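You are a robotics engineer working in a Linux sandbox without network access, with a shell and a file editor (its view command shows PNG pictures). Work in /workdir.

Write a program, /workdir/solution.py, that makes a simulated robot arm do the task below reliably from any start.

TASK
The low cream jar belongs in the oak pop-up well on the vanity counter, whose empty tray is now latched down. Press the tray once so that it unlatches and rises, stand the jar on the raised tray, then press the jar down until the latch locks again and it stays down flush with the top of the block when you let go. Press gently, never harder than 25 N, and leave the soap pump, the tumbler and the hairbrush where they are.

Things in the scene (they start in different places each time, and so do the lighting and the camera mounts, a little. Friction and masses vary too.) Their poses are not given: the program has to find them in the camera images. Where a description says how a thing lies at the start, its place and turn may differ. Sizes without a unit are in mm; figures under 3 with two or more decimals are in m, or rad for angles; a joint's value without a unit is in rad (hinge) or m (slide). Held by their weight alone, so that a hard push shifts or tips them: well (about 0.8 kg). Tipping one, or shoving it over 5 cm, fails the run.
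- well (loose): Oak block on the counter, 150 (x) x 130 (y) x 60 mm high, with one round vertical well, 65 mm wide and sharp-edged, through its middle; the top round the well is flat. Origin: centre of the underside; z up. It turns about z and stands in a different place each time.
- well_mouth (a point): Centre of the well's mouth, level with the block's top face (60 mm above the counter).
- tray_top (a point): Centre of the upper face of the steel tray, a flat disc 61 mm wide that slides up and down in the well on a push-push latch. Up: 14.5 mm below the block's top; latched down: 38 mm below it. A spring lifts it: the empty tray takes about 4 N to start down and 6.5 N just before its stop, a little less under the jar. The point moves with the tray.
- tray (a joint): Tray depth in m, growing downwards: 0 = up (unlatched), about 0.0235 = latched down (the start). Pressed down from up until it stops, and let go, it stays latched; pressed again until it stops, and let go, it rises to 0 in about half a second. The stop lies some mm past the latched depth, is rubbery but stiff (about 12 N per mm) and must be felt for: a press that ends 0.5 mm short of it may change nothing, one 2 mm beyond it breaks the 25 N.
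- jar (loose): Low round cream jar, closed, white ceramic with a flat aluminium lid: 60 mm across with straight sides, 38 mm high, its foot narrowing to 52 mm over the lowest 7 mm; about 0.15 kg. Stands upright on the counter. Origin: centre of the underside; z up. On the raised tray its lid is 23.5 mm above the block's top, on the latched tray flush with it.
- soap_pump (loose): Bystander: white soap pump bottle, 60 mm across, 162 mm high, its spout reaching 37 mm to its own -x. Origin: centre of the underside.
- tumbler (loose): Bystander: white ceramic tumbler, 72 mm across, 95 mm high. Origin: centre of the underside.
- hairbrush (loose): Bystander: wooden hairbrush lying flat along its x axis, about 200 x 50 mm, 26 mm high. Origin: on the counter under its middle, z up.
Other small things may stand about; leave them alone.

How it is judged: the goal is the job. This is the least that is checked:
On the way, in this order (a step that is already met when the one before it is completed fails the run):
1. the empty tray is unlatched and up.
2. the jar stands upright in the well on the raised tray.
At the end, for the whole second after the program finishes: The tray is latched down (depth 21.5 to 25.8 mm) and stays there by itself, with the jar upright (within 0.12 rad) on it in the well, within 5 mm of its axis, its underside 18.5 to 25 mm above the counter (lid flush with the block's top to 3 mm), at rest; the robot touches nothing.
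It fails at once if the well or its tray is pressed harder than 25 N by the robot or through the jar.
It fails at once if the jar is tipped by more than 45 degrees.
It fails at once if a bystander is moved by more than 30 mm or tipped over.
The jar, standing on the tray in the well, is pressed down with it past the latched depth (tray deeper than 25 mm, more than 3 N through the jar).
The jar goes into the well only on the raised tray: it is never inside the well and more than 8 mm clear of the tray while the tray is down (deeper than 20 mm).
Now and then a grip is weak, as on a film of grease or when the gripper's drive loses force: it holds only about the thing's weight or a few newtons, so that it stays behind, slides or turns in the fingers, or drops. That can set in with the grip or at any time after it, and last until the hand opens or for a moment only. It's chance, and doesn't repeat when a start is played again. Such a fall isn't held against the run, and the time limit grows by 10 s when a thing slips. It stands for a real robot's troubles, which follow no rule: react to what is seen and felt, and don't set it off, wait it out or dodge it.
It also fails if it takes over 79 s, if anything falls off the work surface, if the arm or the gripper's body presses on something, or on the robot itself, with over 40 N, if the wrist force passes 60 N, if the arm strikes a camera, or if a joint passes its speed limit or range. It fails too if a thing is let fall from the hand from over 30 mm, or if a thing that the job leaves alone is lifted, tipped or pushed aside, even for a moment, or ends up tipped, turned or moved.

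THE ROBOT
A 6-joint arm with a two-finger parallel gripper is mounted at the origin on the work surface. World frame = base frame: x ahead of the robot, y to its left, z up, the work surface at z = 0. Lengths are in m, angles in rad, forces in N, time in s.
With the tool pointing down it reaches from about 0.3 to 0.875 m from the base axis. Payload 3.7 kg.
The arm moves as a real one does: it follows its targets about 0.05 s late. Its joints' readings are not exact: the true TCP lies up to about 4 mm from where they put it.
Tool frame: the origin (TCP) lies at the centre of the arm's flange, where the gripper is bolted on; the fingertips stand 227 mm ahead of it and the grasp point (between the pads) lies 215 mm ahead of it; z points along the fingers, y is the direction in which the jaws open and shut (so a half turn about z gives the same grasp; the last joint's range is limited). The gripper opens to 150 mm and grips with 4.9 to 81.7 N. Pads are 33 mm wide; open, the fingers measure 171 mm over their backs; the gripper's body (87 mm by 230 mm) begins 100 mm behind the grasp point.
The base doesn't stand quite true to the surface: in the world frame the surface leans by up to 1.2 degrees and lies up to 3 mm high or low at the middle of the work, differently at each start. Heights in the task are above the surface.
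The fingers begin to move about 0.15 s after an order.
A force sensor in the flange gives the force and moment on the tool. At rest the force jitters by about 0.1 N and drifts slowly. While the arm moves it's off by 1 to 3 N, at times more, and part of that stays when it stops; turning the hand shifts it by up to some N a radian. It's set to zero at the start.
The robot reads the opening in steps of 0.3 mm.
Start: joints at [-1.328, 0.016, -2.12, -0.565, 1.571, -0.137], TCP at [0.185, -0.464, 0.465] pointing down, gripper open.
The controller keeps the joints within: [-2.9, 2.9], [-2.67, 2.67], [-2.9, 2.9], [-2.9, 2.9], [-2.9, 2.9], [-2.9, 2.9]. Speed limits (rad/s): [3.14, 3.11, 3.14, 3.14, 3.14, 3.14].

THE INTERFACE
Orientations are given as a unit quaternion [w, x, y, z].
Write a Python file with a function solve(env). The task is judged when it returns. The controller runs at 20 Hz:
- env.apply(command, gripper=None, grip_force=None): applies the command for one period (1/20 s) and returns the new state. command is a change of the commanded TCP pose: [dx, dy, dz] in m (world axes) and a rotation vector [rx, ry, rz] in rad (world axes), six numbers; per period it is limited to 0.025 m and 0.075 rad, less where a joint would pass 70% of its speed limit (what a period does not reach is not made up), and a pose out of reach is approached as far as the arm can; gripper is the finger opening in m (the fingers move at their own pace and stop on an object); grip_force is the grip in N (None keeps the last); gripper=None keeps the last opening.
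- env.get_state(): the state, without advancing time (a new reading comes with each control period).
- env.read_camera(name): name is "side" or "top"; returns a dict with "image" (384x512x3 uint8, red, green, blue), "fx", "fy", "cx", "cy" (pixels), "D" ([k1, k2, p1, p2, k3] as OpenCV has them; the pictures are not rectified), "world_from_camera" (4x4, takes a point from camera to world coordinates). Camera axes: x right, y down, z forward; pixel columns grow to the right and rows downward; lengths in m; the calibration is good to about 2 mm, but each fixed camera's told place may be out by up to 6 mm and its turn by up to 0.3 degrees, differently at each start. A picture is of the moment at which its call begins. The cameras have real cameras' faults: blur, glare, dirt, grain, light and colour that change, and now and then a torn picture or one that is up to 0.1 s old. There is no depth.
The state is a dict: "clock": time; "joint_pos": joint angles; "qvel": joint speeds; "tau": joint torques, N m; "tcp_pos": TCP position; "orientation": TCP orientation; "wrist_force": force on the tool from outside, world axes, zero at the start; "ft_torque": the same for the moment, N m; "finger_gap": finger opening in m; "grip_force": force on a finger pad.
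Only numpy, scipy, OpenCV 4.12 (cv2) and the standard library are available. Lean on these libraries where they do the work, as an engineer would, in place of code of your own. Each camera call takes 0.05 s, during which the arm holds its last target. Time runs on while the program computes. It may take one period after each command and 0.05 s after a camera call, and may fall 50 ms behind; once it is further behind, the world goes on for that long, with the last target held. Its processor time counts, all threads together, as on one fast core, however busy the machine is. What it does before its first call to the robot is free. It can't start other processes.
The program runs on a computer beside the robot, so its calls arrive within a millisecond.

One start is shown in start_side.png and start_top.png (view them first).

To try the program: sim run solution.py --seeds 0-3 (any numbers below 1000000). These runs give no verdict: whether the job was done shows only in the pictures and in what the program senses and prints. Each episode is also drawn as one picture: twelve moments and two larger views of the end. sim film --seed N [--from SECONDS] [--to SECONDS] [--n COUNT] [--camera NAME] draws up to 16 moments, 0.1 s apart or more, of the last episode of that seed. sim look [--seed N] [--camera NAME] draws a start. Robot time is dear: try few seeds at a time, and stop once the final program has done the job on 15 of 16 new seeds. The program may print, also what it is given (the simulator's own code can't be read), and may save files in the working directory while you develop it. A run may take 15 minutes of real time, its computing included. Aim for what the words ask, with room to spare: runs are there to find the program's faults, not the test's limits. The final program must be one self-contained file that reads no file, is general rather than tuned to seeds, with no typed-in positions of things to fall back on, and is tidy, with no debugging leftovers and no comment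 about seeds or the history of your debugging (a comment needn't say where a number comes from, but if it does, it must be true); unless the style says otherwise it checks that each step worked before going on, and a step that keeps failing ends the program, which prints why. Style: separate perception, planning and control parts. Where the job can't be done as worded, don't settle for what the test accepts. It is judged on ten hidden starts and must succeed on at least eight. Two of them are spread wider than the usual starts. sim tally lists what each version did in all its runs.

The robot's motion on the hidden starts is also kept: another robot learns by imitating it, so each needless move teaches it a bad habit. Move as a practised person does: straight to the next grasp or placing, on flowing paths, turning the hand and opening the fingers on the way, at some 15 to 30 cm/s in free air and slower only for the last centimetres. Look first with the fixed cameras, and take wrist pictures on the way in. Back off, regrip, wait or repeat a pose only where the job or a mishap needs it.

View /workdir/start_side.png

View /workdir/start_top.png

```bash
cd /workdir; ls -la; sim --help; sim run --help; sim look --help; sim film --help; nproc; python3 -V
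```

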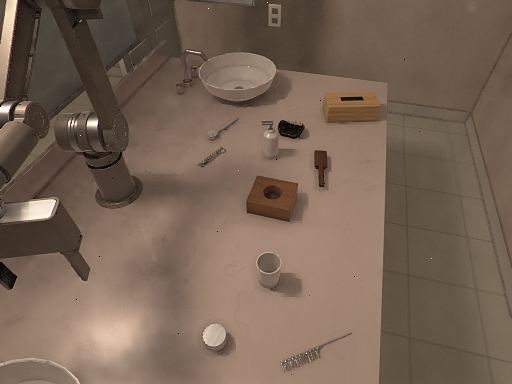

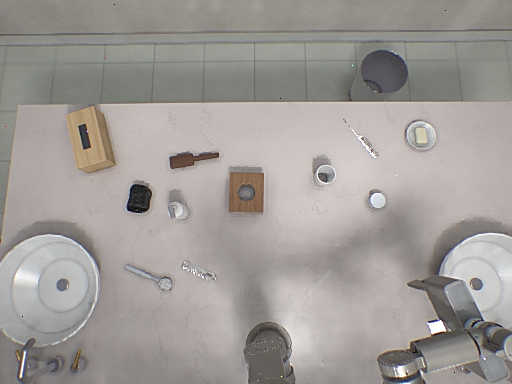

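```text
total 504
drwxr-xr-x  3 agent agent   4096 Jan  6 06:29 .
drwxr-xr-x 23 root  root    4096 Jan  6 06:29 ..
drwxr-xr-x  2 agent agent   4096 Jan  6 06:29 pics
-rw-r--r--  1 agent agent 233649 Jan  1  1970 start_side.png
-rw-r--r--  1 agent agent 266125 Jan  1  1970 start_top.png
usage: sim [-h] {run,look,film,tally} ...

positional arguments:
  {run,look,film,tally}

options:
  -h, --help            show this help message and exit
usage: sim run [-h] [--seeds SEEDS] [--film] program

positional arguments:
  program

options:
  -h, --help     show this help message and exit
  --seeds SEEDS
  --film
usage: sim look [-h] [--seed SEED] [--camera CAMERA]

options:
  -h, --help       show this help message and exit
  --seed SEED
  --camera CAMERA
usage: sim film [-h] [--seed SEED] [--from START] [--to STOP] [--n N]
                [--camera CAMERA]

options:
  -h, --help       show this help message and exit
  --seed SEED
  --from START
  --to STOP
  --n N
  --camera CAMERA
4
Python 3.13.15
```

```bash
cd /workdir; for s in 0 1 2; do sim look --seed $s; done; sim look --seed 3 --camera top; ls -la pics; sim tally; python3 -c "
import cv2,scipy,numpy;print(cv2.__version__,scipy.__version__,numpy.__version__)"; pip list 2>/dev/null
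```

```text
picture: /workdir/pics/look_1.png
picture: /workdir/pics/look_2.png
picture: /workdir/pics/look_3.png
picture: /workdir/pics/look_4.png
total 916
drwxr-xr-x 2 agent agent   4096 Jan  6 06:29 .
drwxr-xr-x 3 agent agent   4096 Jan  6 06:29 ..
-rw-r--r-- 1 agent agent 222208 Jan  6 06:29 look_1.png
-rw-r--r-- 1 agent agent 223195 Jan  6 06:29 look_2.png
-rw-r--r-- 1 agent agent 220651 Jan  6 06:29 look_3.png
-rw-r--r-- 1 agent agent 257149 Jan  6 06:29 look_4.png
no runs yet
4.12.0 1.16.1 2.3.5
```

```bash
cd /workdir; mkdir -p data; cat > cap.py <<'E'
import pickle,time,numpy as np
def solve(env):
    s=env.get_state()
    d={'state':s,'top':[],'side':[]}
    for i in range(4):
        for c in('top','side'): d[c].append(env.read_camera(c))
    import os
    n=len([f for f in os.listdir('data') if f.startswith('cap')])
    pickle.dump(d,open(f'data/cap{n}.pkl','wb'))
    if n==0:
        print(s)
        for c in('top','side'): print({k:v for k,v in d[c][0].items() if k!='image'})
    print(n,env.get_state()['clock'])
E
sim run cap.py --seeds 0-0; ls data pics; sim tally
```

```text
seed 0: ran (1.7 s)
  peaks (forces smoothed over 0.04 s; joint_speed as a share of its limit): {'wrist_N': 0.02, 'joint_speed': 0.0}
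  printed:
    {'clock': 0.0, 'joint_pos': array([-1.32780607,  0.01620239, -2.11962255, -0.56426916,  1.570801  ,
           -0.13682033]), 'qvel': array([ 0.00156085, -0.00344127, -0.00191939, -0.00087518, -0.00246061,
           -0.00016771]), 'tau': array([-8.22275234e-02, -2.07882424e+01,  1.83108594e+01, -4.78187298e+00,
           -4.68043811e-03,  3.74842365e-03]), 'tcp_pos': array([ 0.18538321, -0.46435623,  0.46517151]), 'orientation': array([-2.55619891e-04,  8.27872080e-01, -5.60916817e-01, -2.80816756e-04]), 'wrist_force': array([0., 0., 0.]), 'ft_torque': array([-4.57135320e-05, -6.43204000e-04,  3.89080789e-04]), 'grip_force': 0.0, 'finger_gap': 0.15006}
    {'fx': 313.048, 'fy': 312.59200000000004, 'cx': 253.23600000000002, 'cy': 189.60399999999998, 'D': array([-0.05383,  0.0624 ,  0.00013,  0.00065, -0.02057]), 'world_from_camera': array([[-0.00730781, -0.98551882,  0.16940851,  0.36594243],
           [-0.99993006,  0.00877734,  0.00792722,  0.03844991],
           [-0.00929938, -0.16933873, -0.98551404,  1.19353975],
           [ 0.        ,  0.        ,  0.        ,  1.        ]])}
    {'fx': 345.12, 'fy': 344.74666666666667, 'cx': 263.21733333333333, 'cy': 191.98, 'D': array([-5.457e-02,  6.415e-02,  2.800e-04, -1.000e-05, -2.073e-02]), 'world_from_camera': array([[ 0.96980901,  0.17959266, -0.16497561,  0.7470607 ],
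           [ 0.2437194 , -0.69034936,  0.68118912, -0.72358051],
           [ 0.00844576, -0.7008311 , -0.71327725,  0.87809957],
           [ 0.        ,  0.        ,  0.        ,  1.        ]])}
    0 0.4
1 run
data:
cap0.pkl

pics:
look_1.png
look_2.png
look_3.png
look_4.png
version 1, cap.py: 1 runs, on seeds 0; peak wrist force 0 N, highest fall 0 mm, largest shift of a thing to be left alone 0 mm
The program as it stands hasn't run.
```

```bash
cd /workdir; sim run cap.py --seeds 1-11 | grep -v peaks | tail -40; cat > mont.py <<'E'
import pickle,cv2,numpy as np
for c in('top','side'):
    ims=[pickle.load(open(f'data/cap{i}.pkl','rb'))[c][0]['image'][:,:,::-1] for i in range(12)]
    cv2.imwrite(f'pics/m_{c}.png',np.vstack([np.hstack(ims[i*3:i*3+3]) for i in range(4)]))
E
python3 mont.py; ls data
```

```text
seed 1: ran (1.7 s)
  printed:
    3 0.4
seed 2: ran (1.7 s)
  printed:
    2 0.4
seed 3: ran (1.7 s)
  printed:
    1 0.4
seed 4: ran (1.7 s)
  printed:
    4 0.4
seed 5: ran (1.7 s)
  printed:
    5 0.4
seed 6: ran (1.7 s)
  printed:
    6 0.4
seed 7: ran (1.7 s)
  printed:
    7 0.4
seed 8: ran (1.7 s)
  printed:
    8 0.4
seed 9: ran (1.7 s)
  printed:
    9 0.4
seed 10: ran (1.7 s)
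  printed:
    10 0.4
seed 11: ran (1.7 s)
  printed:
    11 0.4
11 run
cap0.pkl
cap1.pkl
cap10.pkl
cap11.pkl
cap2.pkl
cap3.pkl
cap4.pkl
cap5.pkl
cap6.pkl
cap7.pkl
cap8.pkl
cap9.pkl
```

View /workdir/pics/m_top.png

View /workdir/pics/m_side.png

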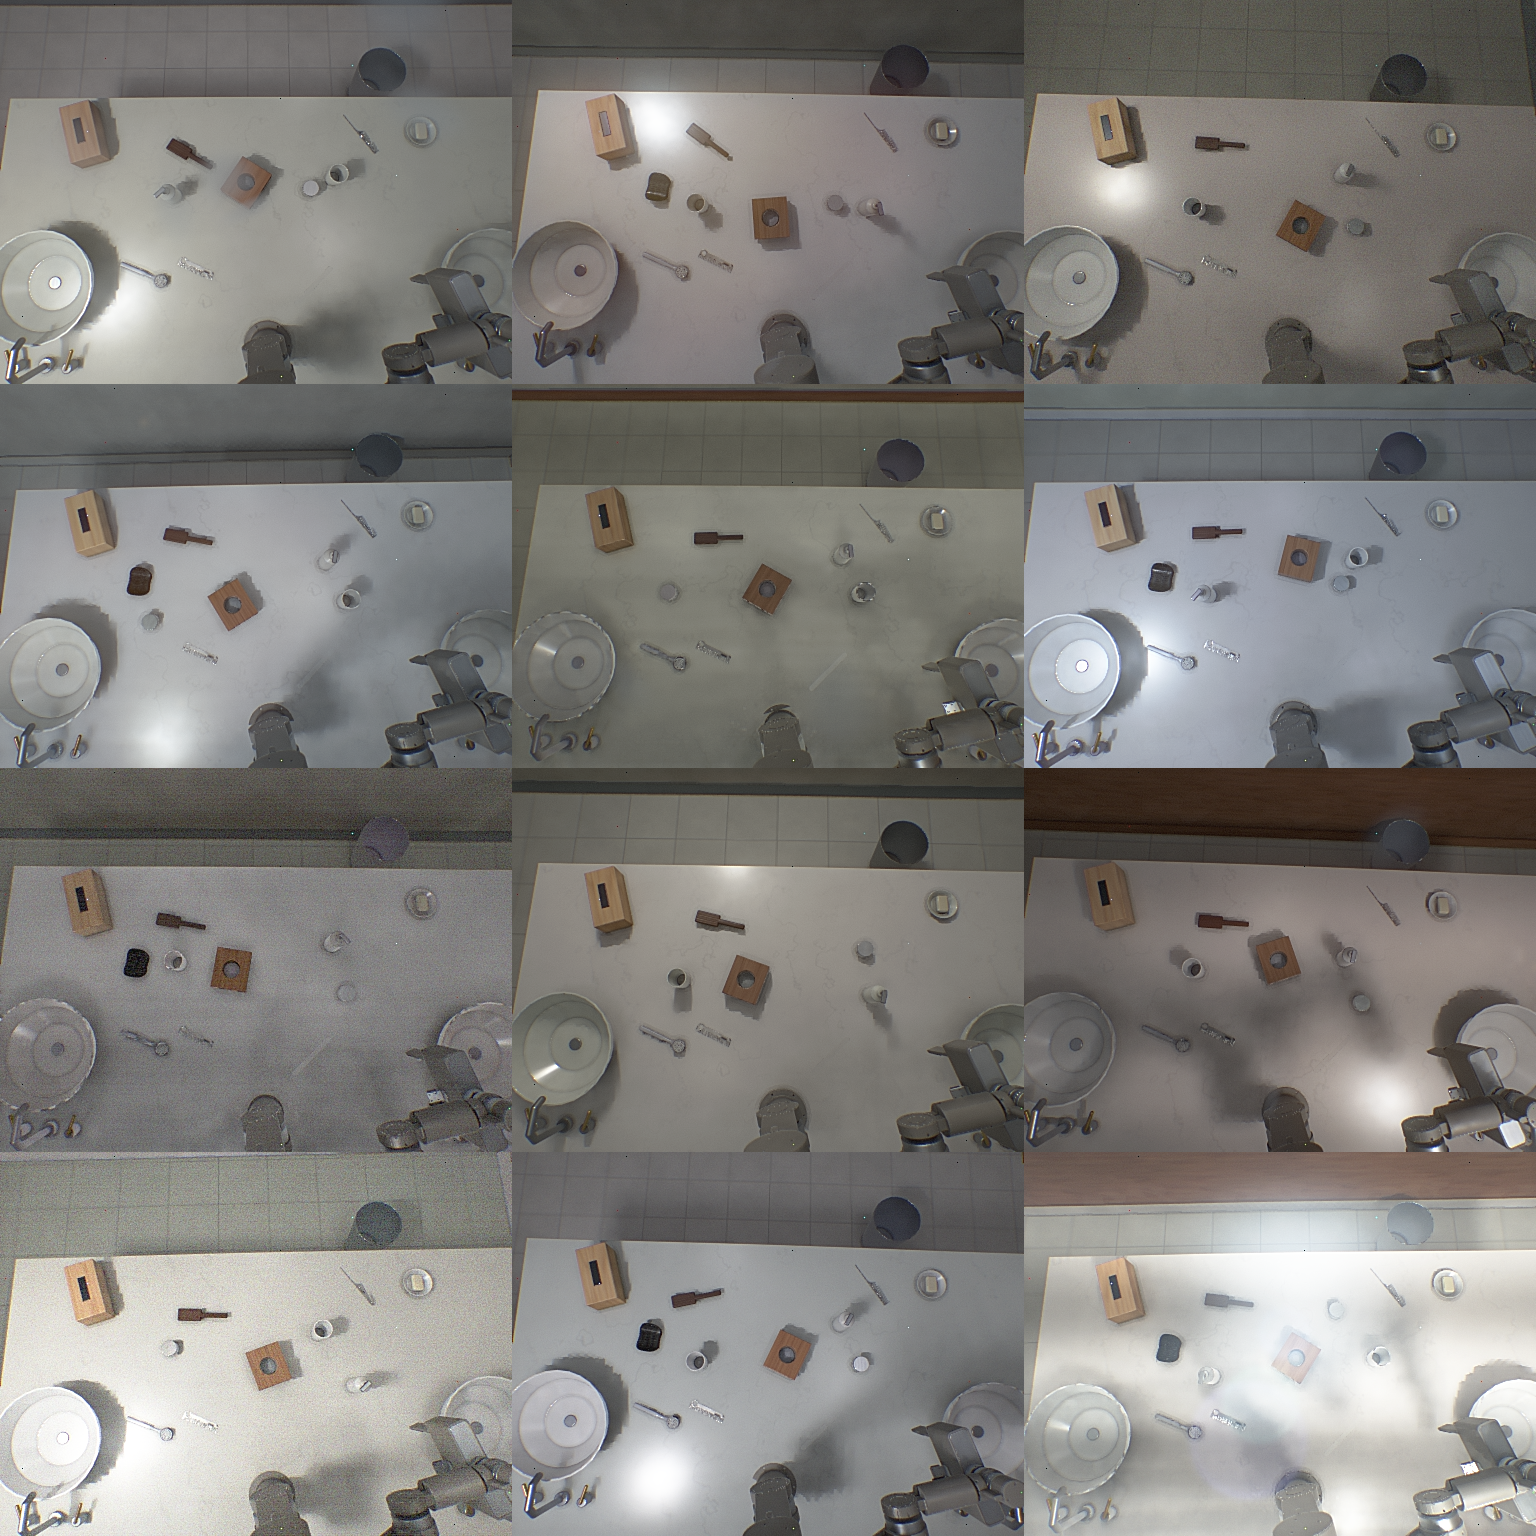

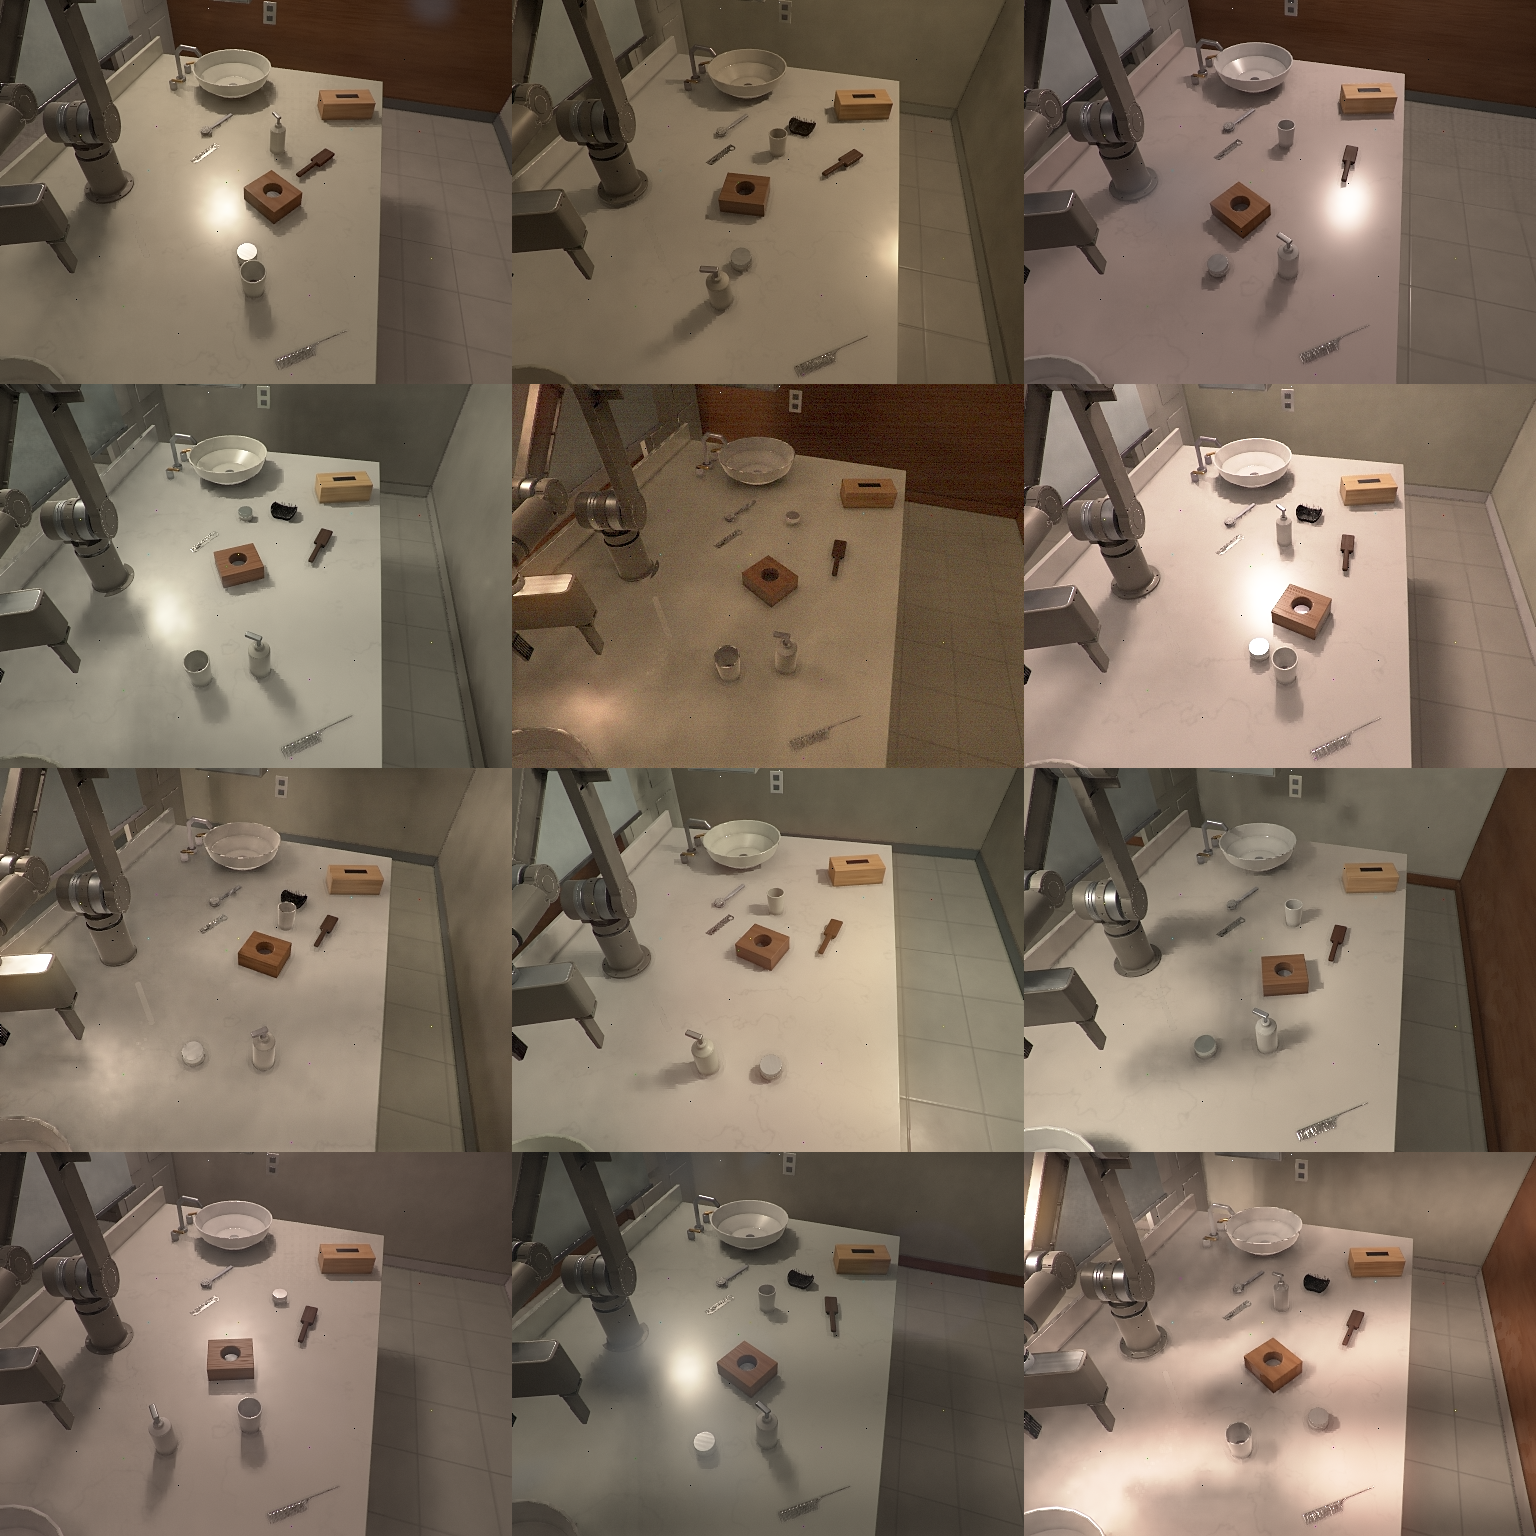

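```bash
cd /workdir; cat > mont.py <<'E'
import pickle,cv2,numpy as np
for c,box in(('top',(130,120,390,260)),('side',(170,100,350,320))):
    ims=[]
    for i in range(12):
        d=pickle.load(open(f'data/cap{i}.pkl','rb'))[c]
        im=np.mean([x['image'] for x in d],0)[box[1]:box[3],box[0]:box[2],::-1]
        lo,hi=np.percentile(im,[1,99.5]); im=np.clip((im-lo)/(hi-lo)*255,0,255).astype(np.uint8)
        ims.append(cv2.resize(im,None,fx=2.6,fy=2.6,interpolation=cv2.INTER_CUBIC))
        if c=='top': print(i,np.round(d[0]['world_from_camera'][:3,3],3),d[0]['fx'],d[0]['cx'],[round(float(np.std(d[k]['image'].astype(float)-d[0]['image'])),1) for k in (1,2,3)])
    n=3 if c=='top' else 4
    cv2.imwrite(f'pics/m_{c}.png',np.vstack([np.hstack(ims[i*n:i*n+n]) for i in range(12//n)]))
E
python3 mont.py
```

View /workdir/pics/m_top.png

View /workdir/pics/m_side.png

```text
0 [0.366 0.038 1.194] 313.048 253.23600000000002 [4.9, 4.9, 2.5]
1 [0.348 0.055 1.212] 313.048 253.23600000000002 [2.6, 2.4, 2.4]
2 [0.355 0.062 1.216] 313.048 253.23600000000002 [6.1, 6.7, 6.9]
3 [0.368 0.064 1.215] 313.048 253.23600000000002 [1.8, 1.8, 3.0]
4 [0.363 0.054 1.221] 313.048 253.23600000000002 [4.1, 6.1, 6.4]
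5 [0.358 0.053 1.202] 313.048 253.23600000000002 [6.4, 2.6, 3.3]
6 [0.402 0.044 1.21 ] 313.048 253.23600000000002 [9.4, 9.7, 11.9]
7 [0.334 0.033 1.195] 313.048 253.23600000000002 [1.9, 2.1, 2.1]
8 [0.388 0.073 1.209] 313.048 253.23600000000002 [5.6, 10.2, 9.4]
9 [0.375 0.07  1.218] 313.048 253.23600000000002 [10.8, 10.8, 10.9]
10 [0.401 0.043 1.226] 313.048 253.23600000000002 [2.5, 2.5, 2.5]
11 [0.346 0.062 1.218] 313.048 253.23600000000002 [19.1, 32.0, 33.4]
```

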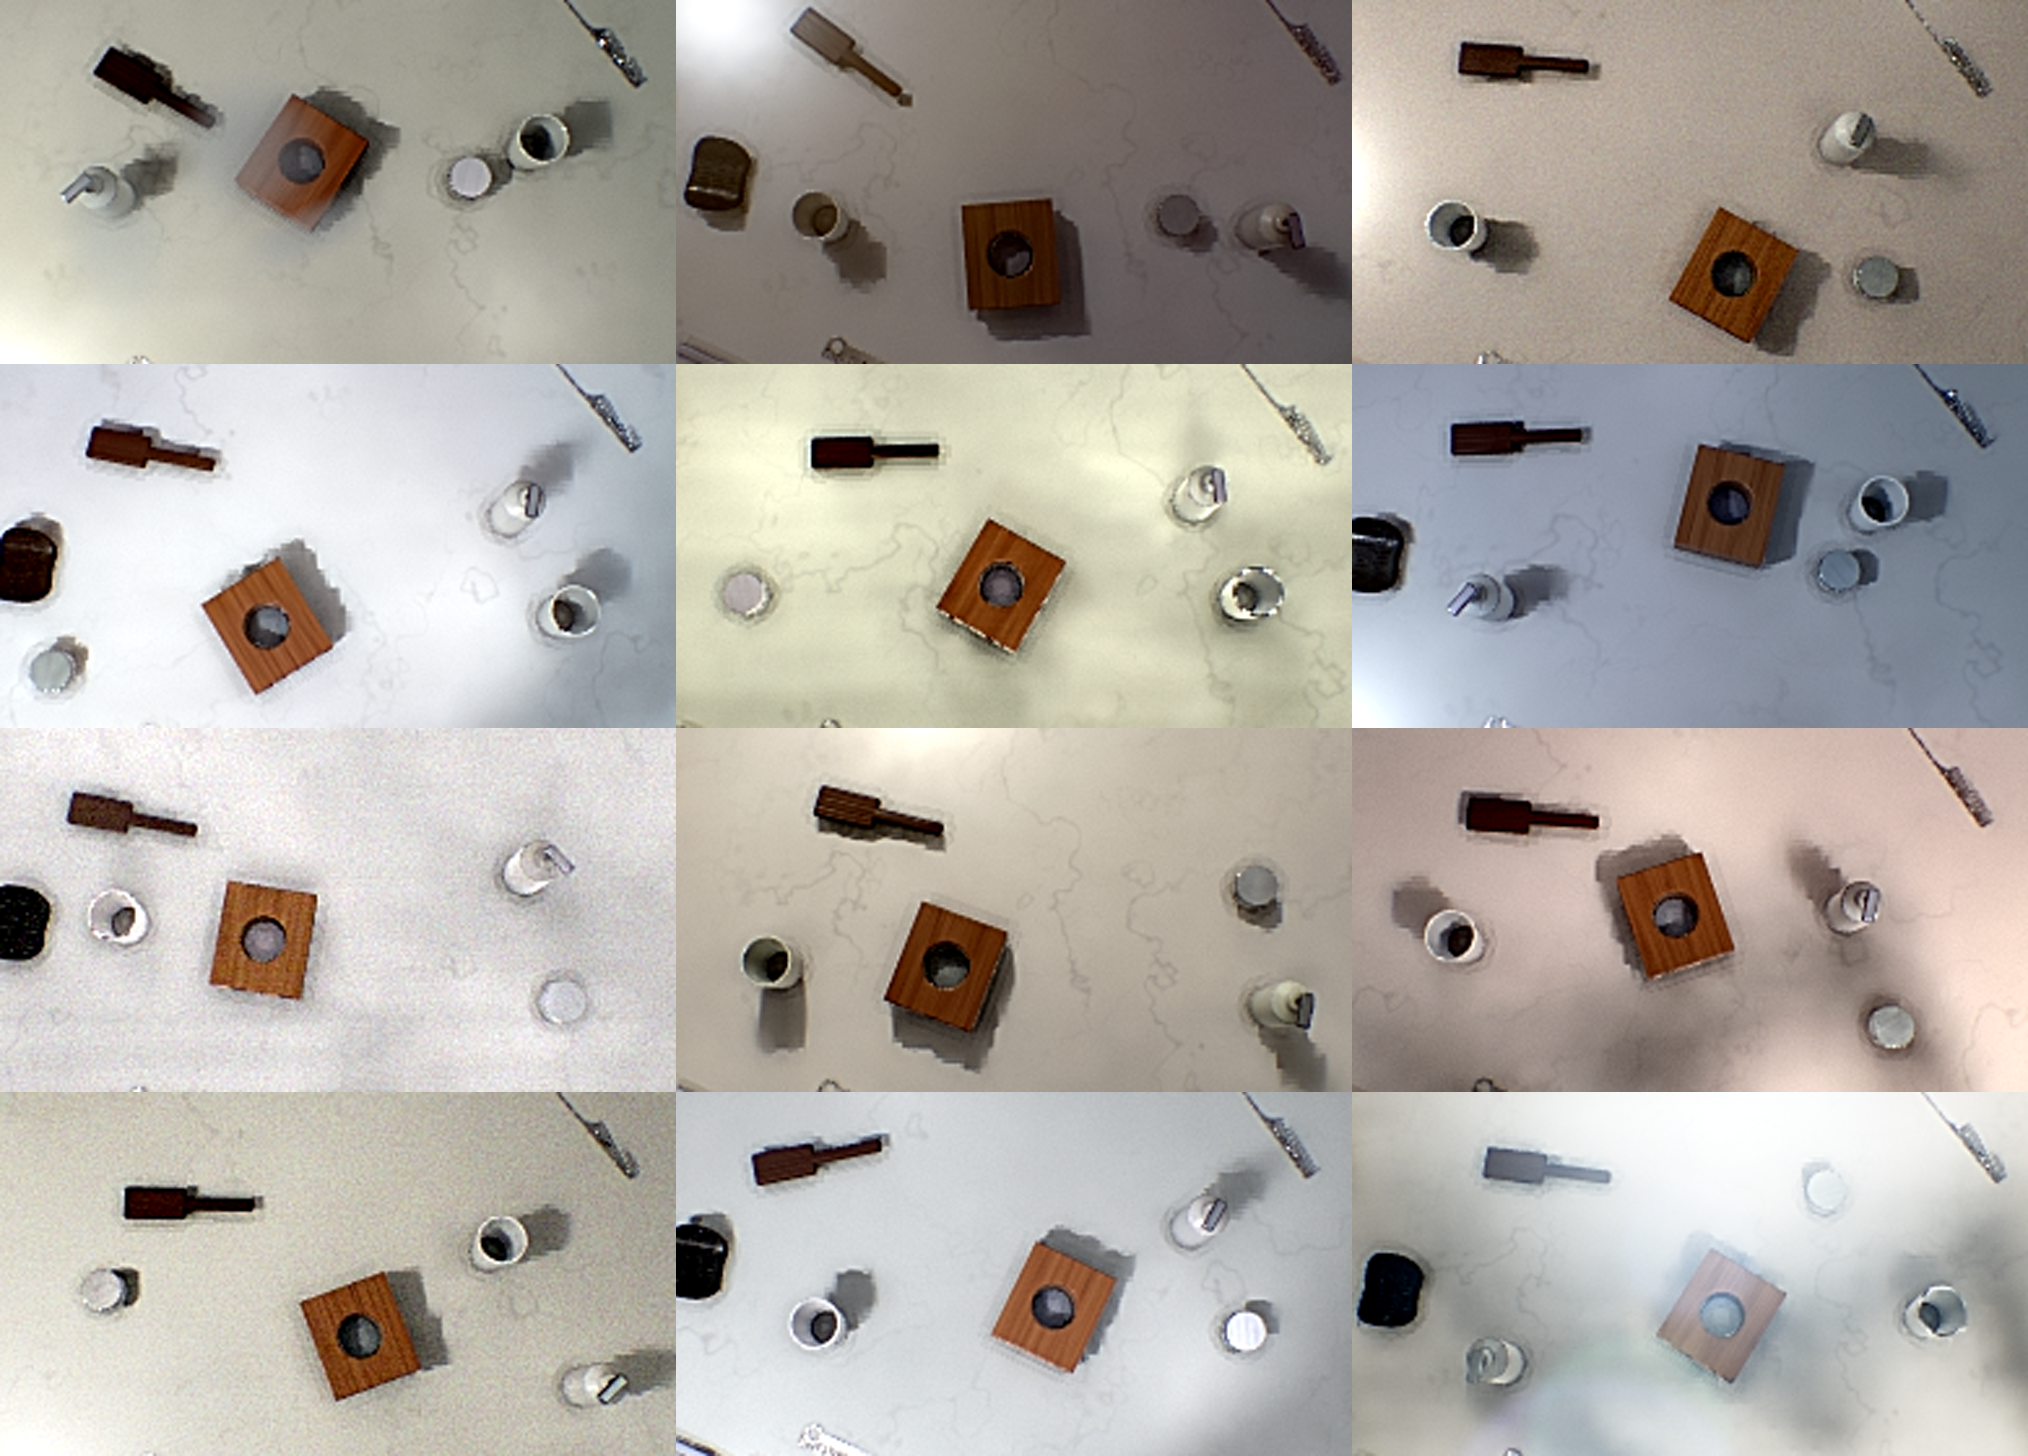

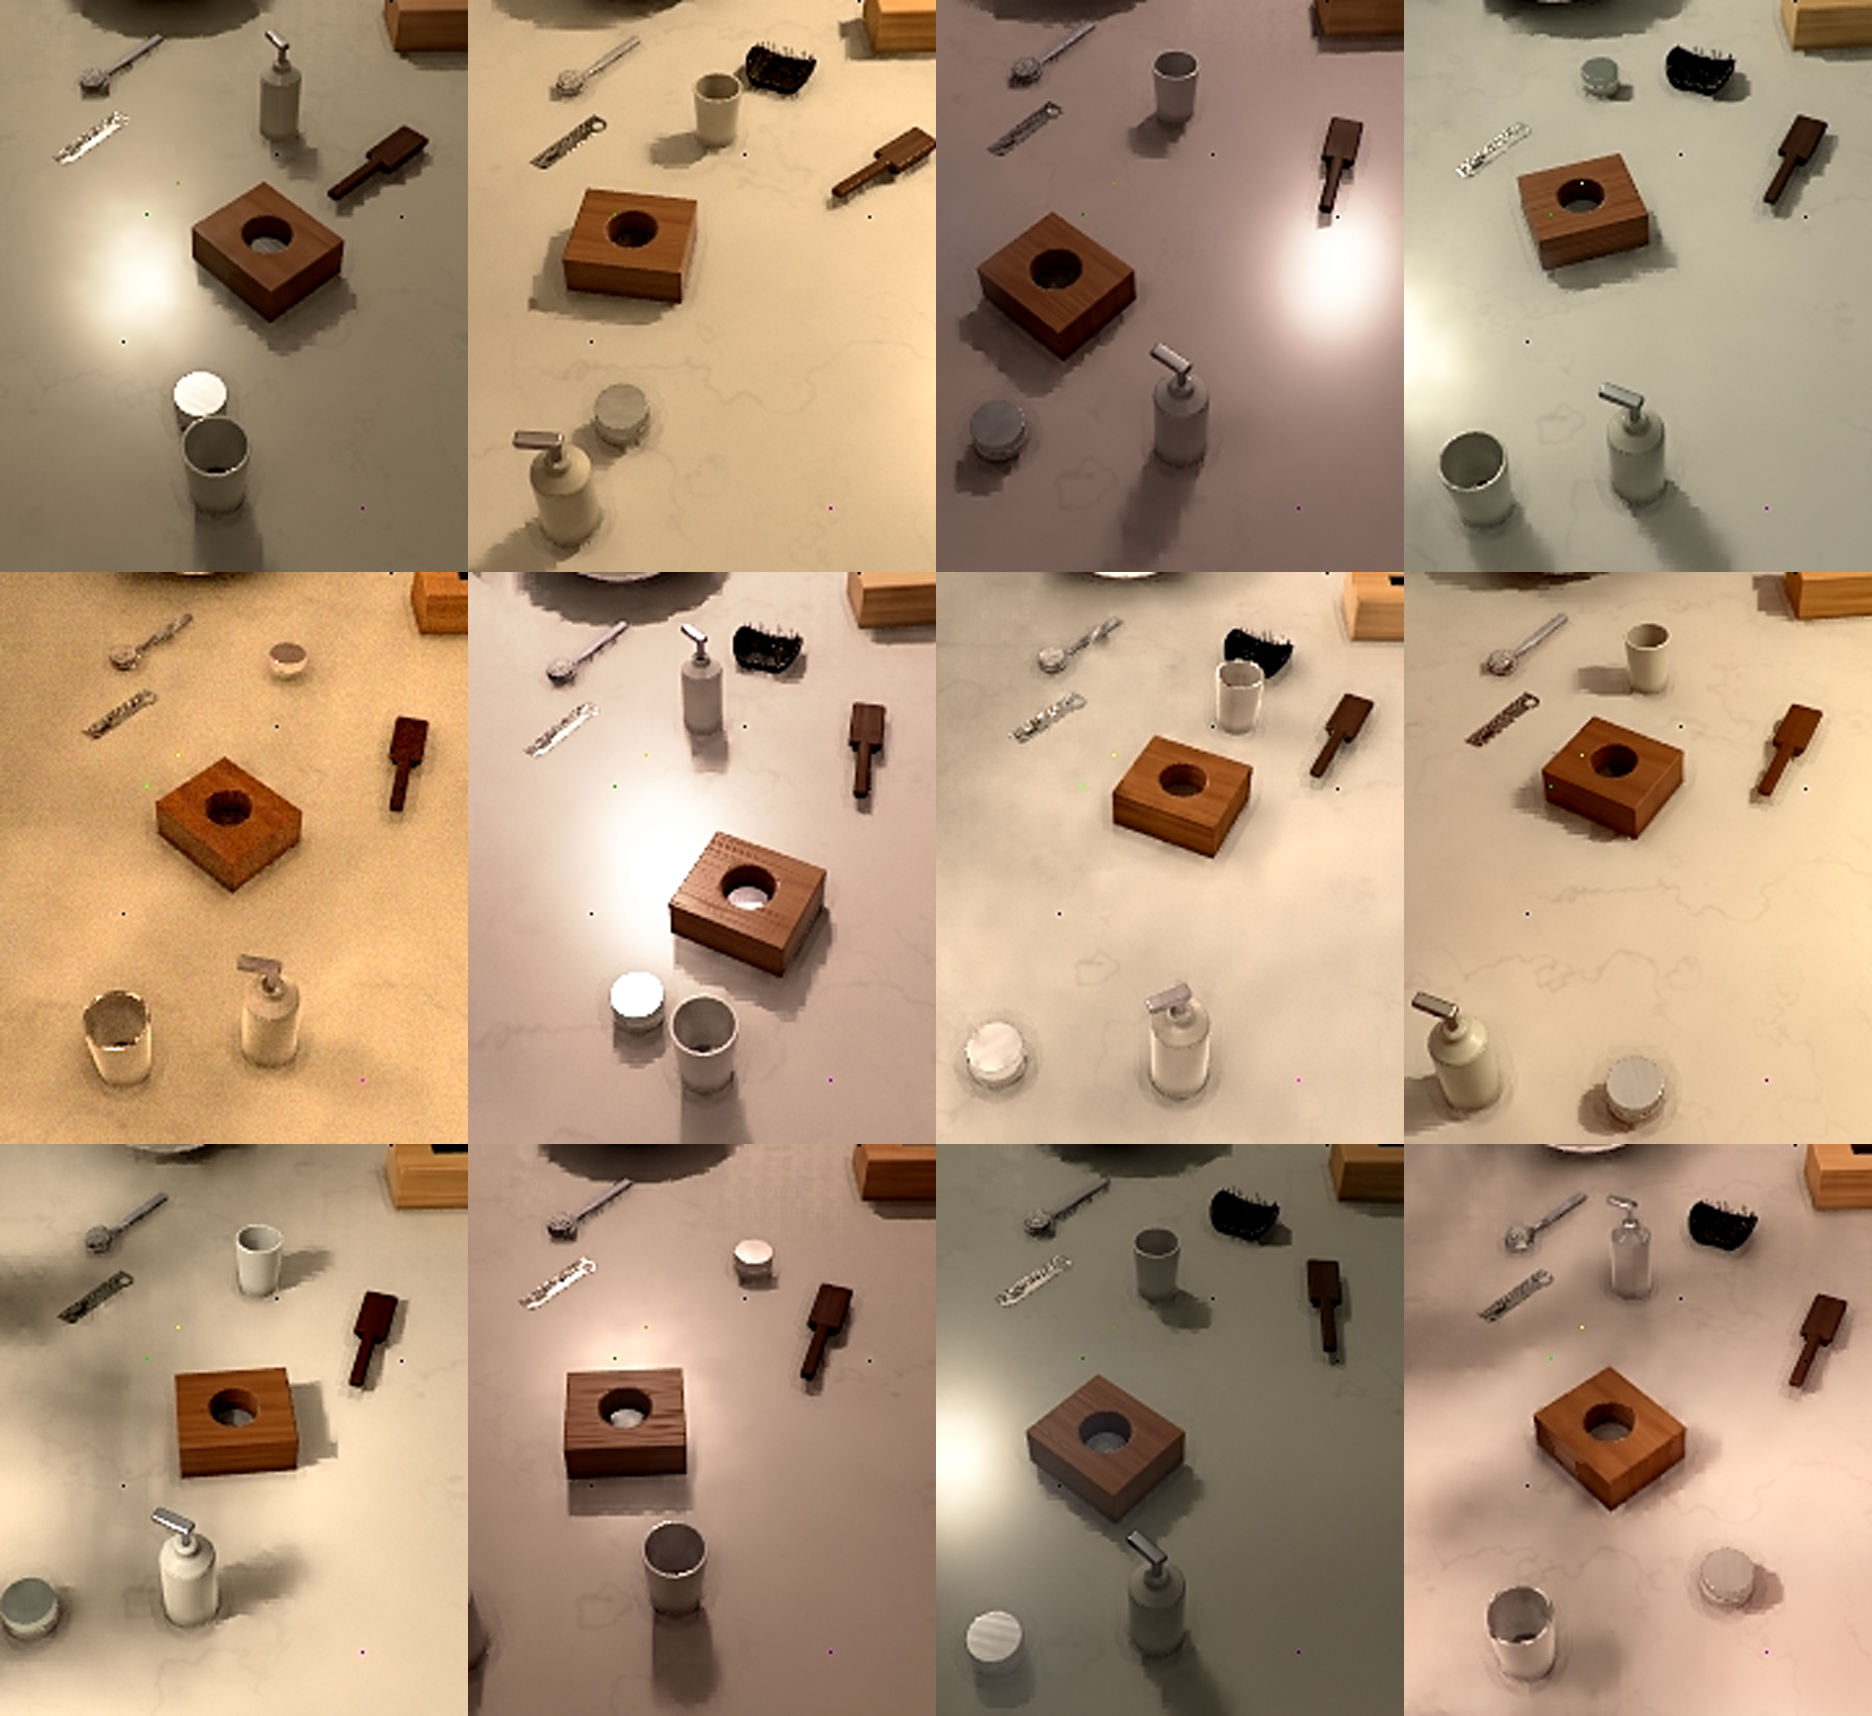

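```bash
cd /workdir; cat > z.py <<'E'
import pickle,cv2,numpy as np
L=[(1,'side',(205,245,255,315)),(7,'side',(175,255,280,315)),(10,'side',(180,245,275,305)),(5,'side',(215,245,280,305)),(3,'side',(175,240,280,310)),(3,'side',(0,170,110,310))]
out=[]
for i,c,b in L:
    d=pickle.load(open(f'data/cap{i}.pkl','rb'))[c]
    im=np.mean([x['image'] for x in d],0)[b[1]:b[3],b[0]:b[2],::-1]
    lo,hi=np.percentile(im,[0.2,99.8]); im=np.clip((im-lo)/(hi-lo)*255,0,255).astype(np.uint8)
    k=480/im.shape[0]; im=cv2.resize(im,None,fx=k,fy=k,interpolation=cv2.INTER_CUBIC)
    o=np.zeros((480,850,3),np.uint8); o[:,:im.shape[1]]=im[:480,:850]; out.append(o)
cv2.imwrite('pics/z.png',np.vstack([np.hstack(out[i*2:i*2+2]) for i in range(3)]))
E
python3 z.py
```

View /workdir/pics/z.png

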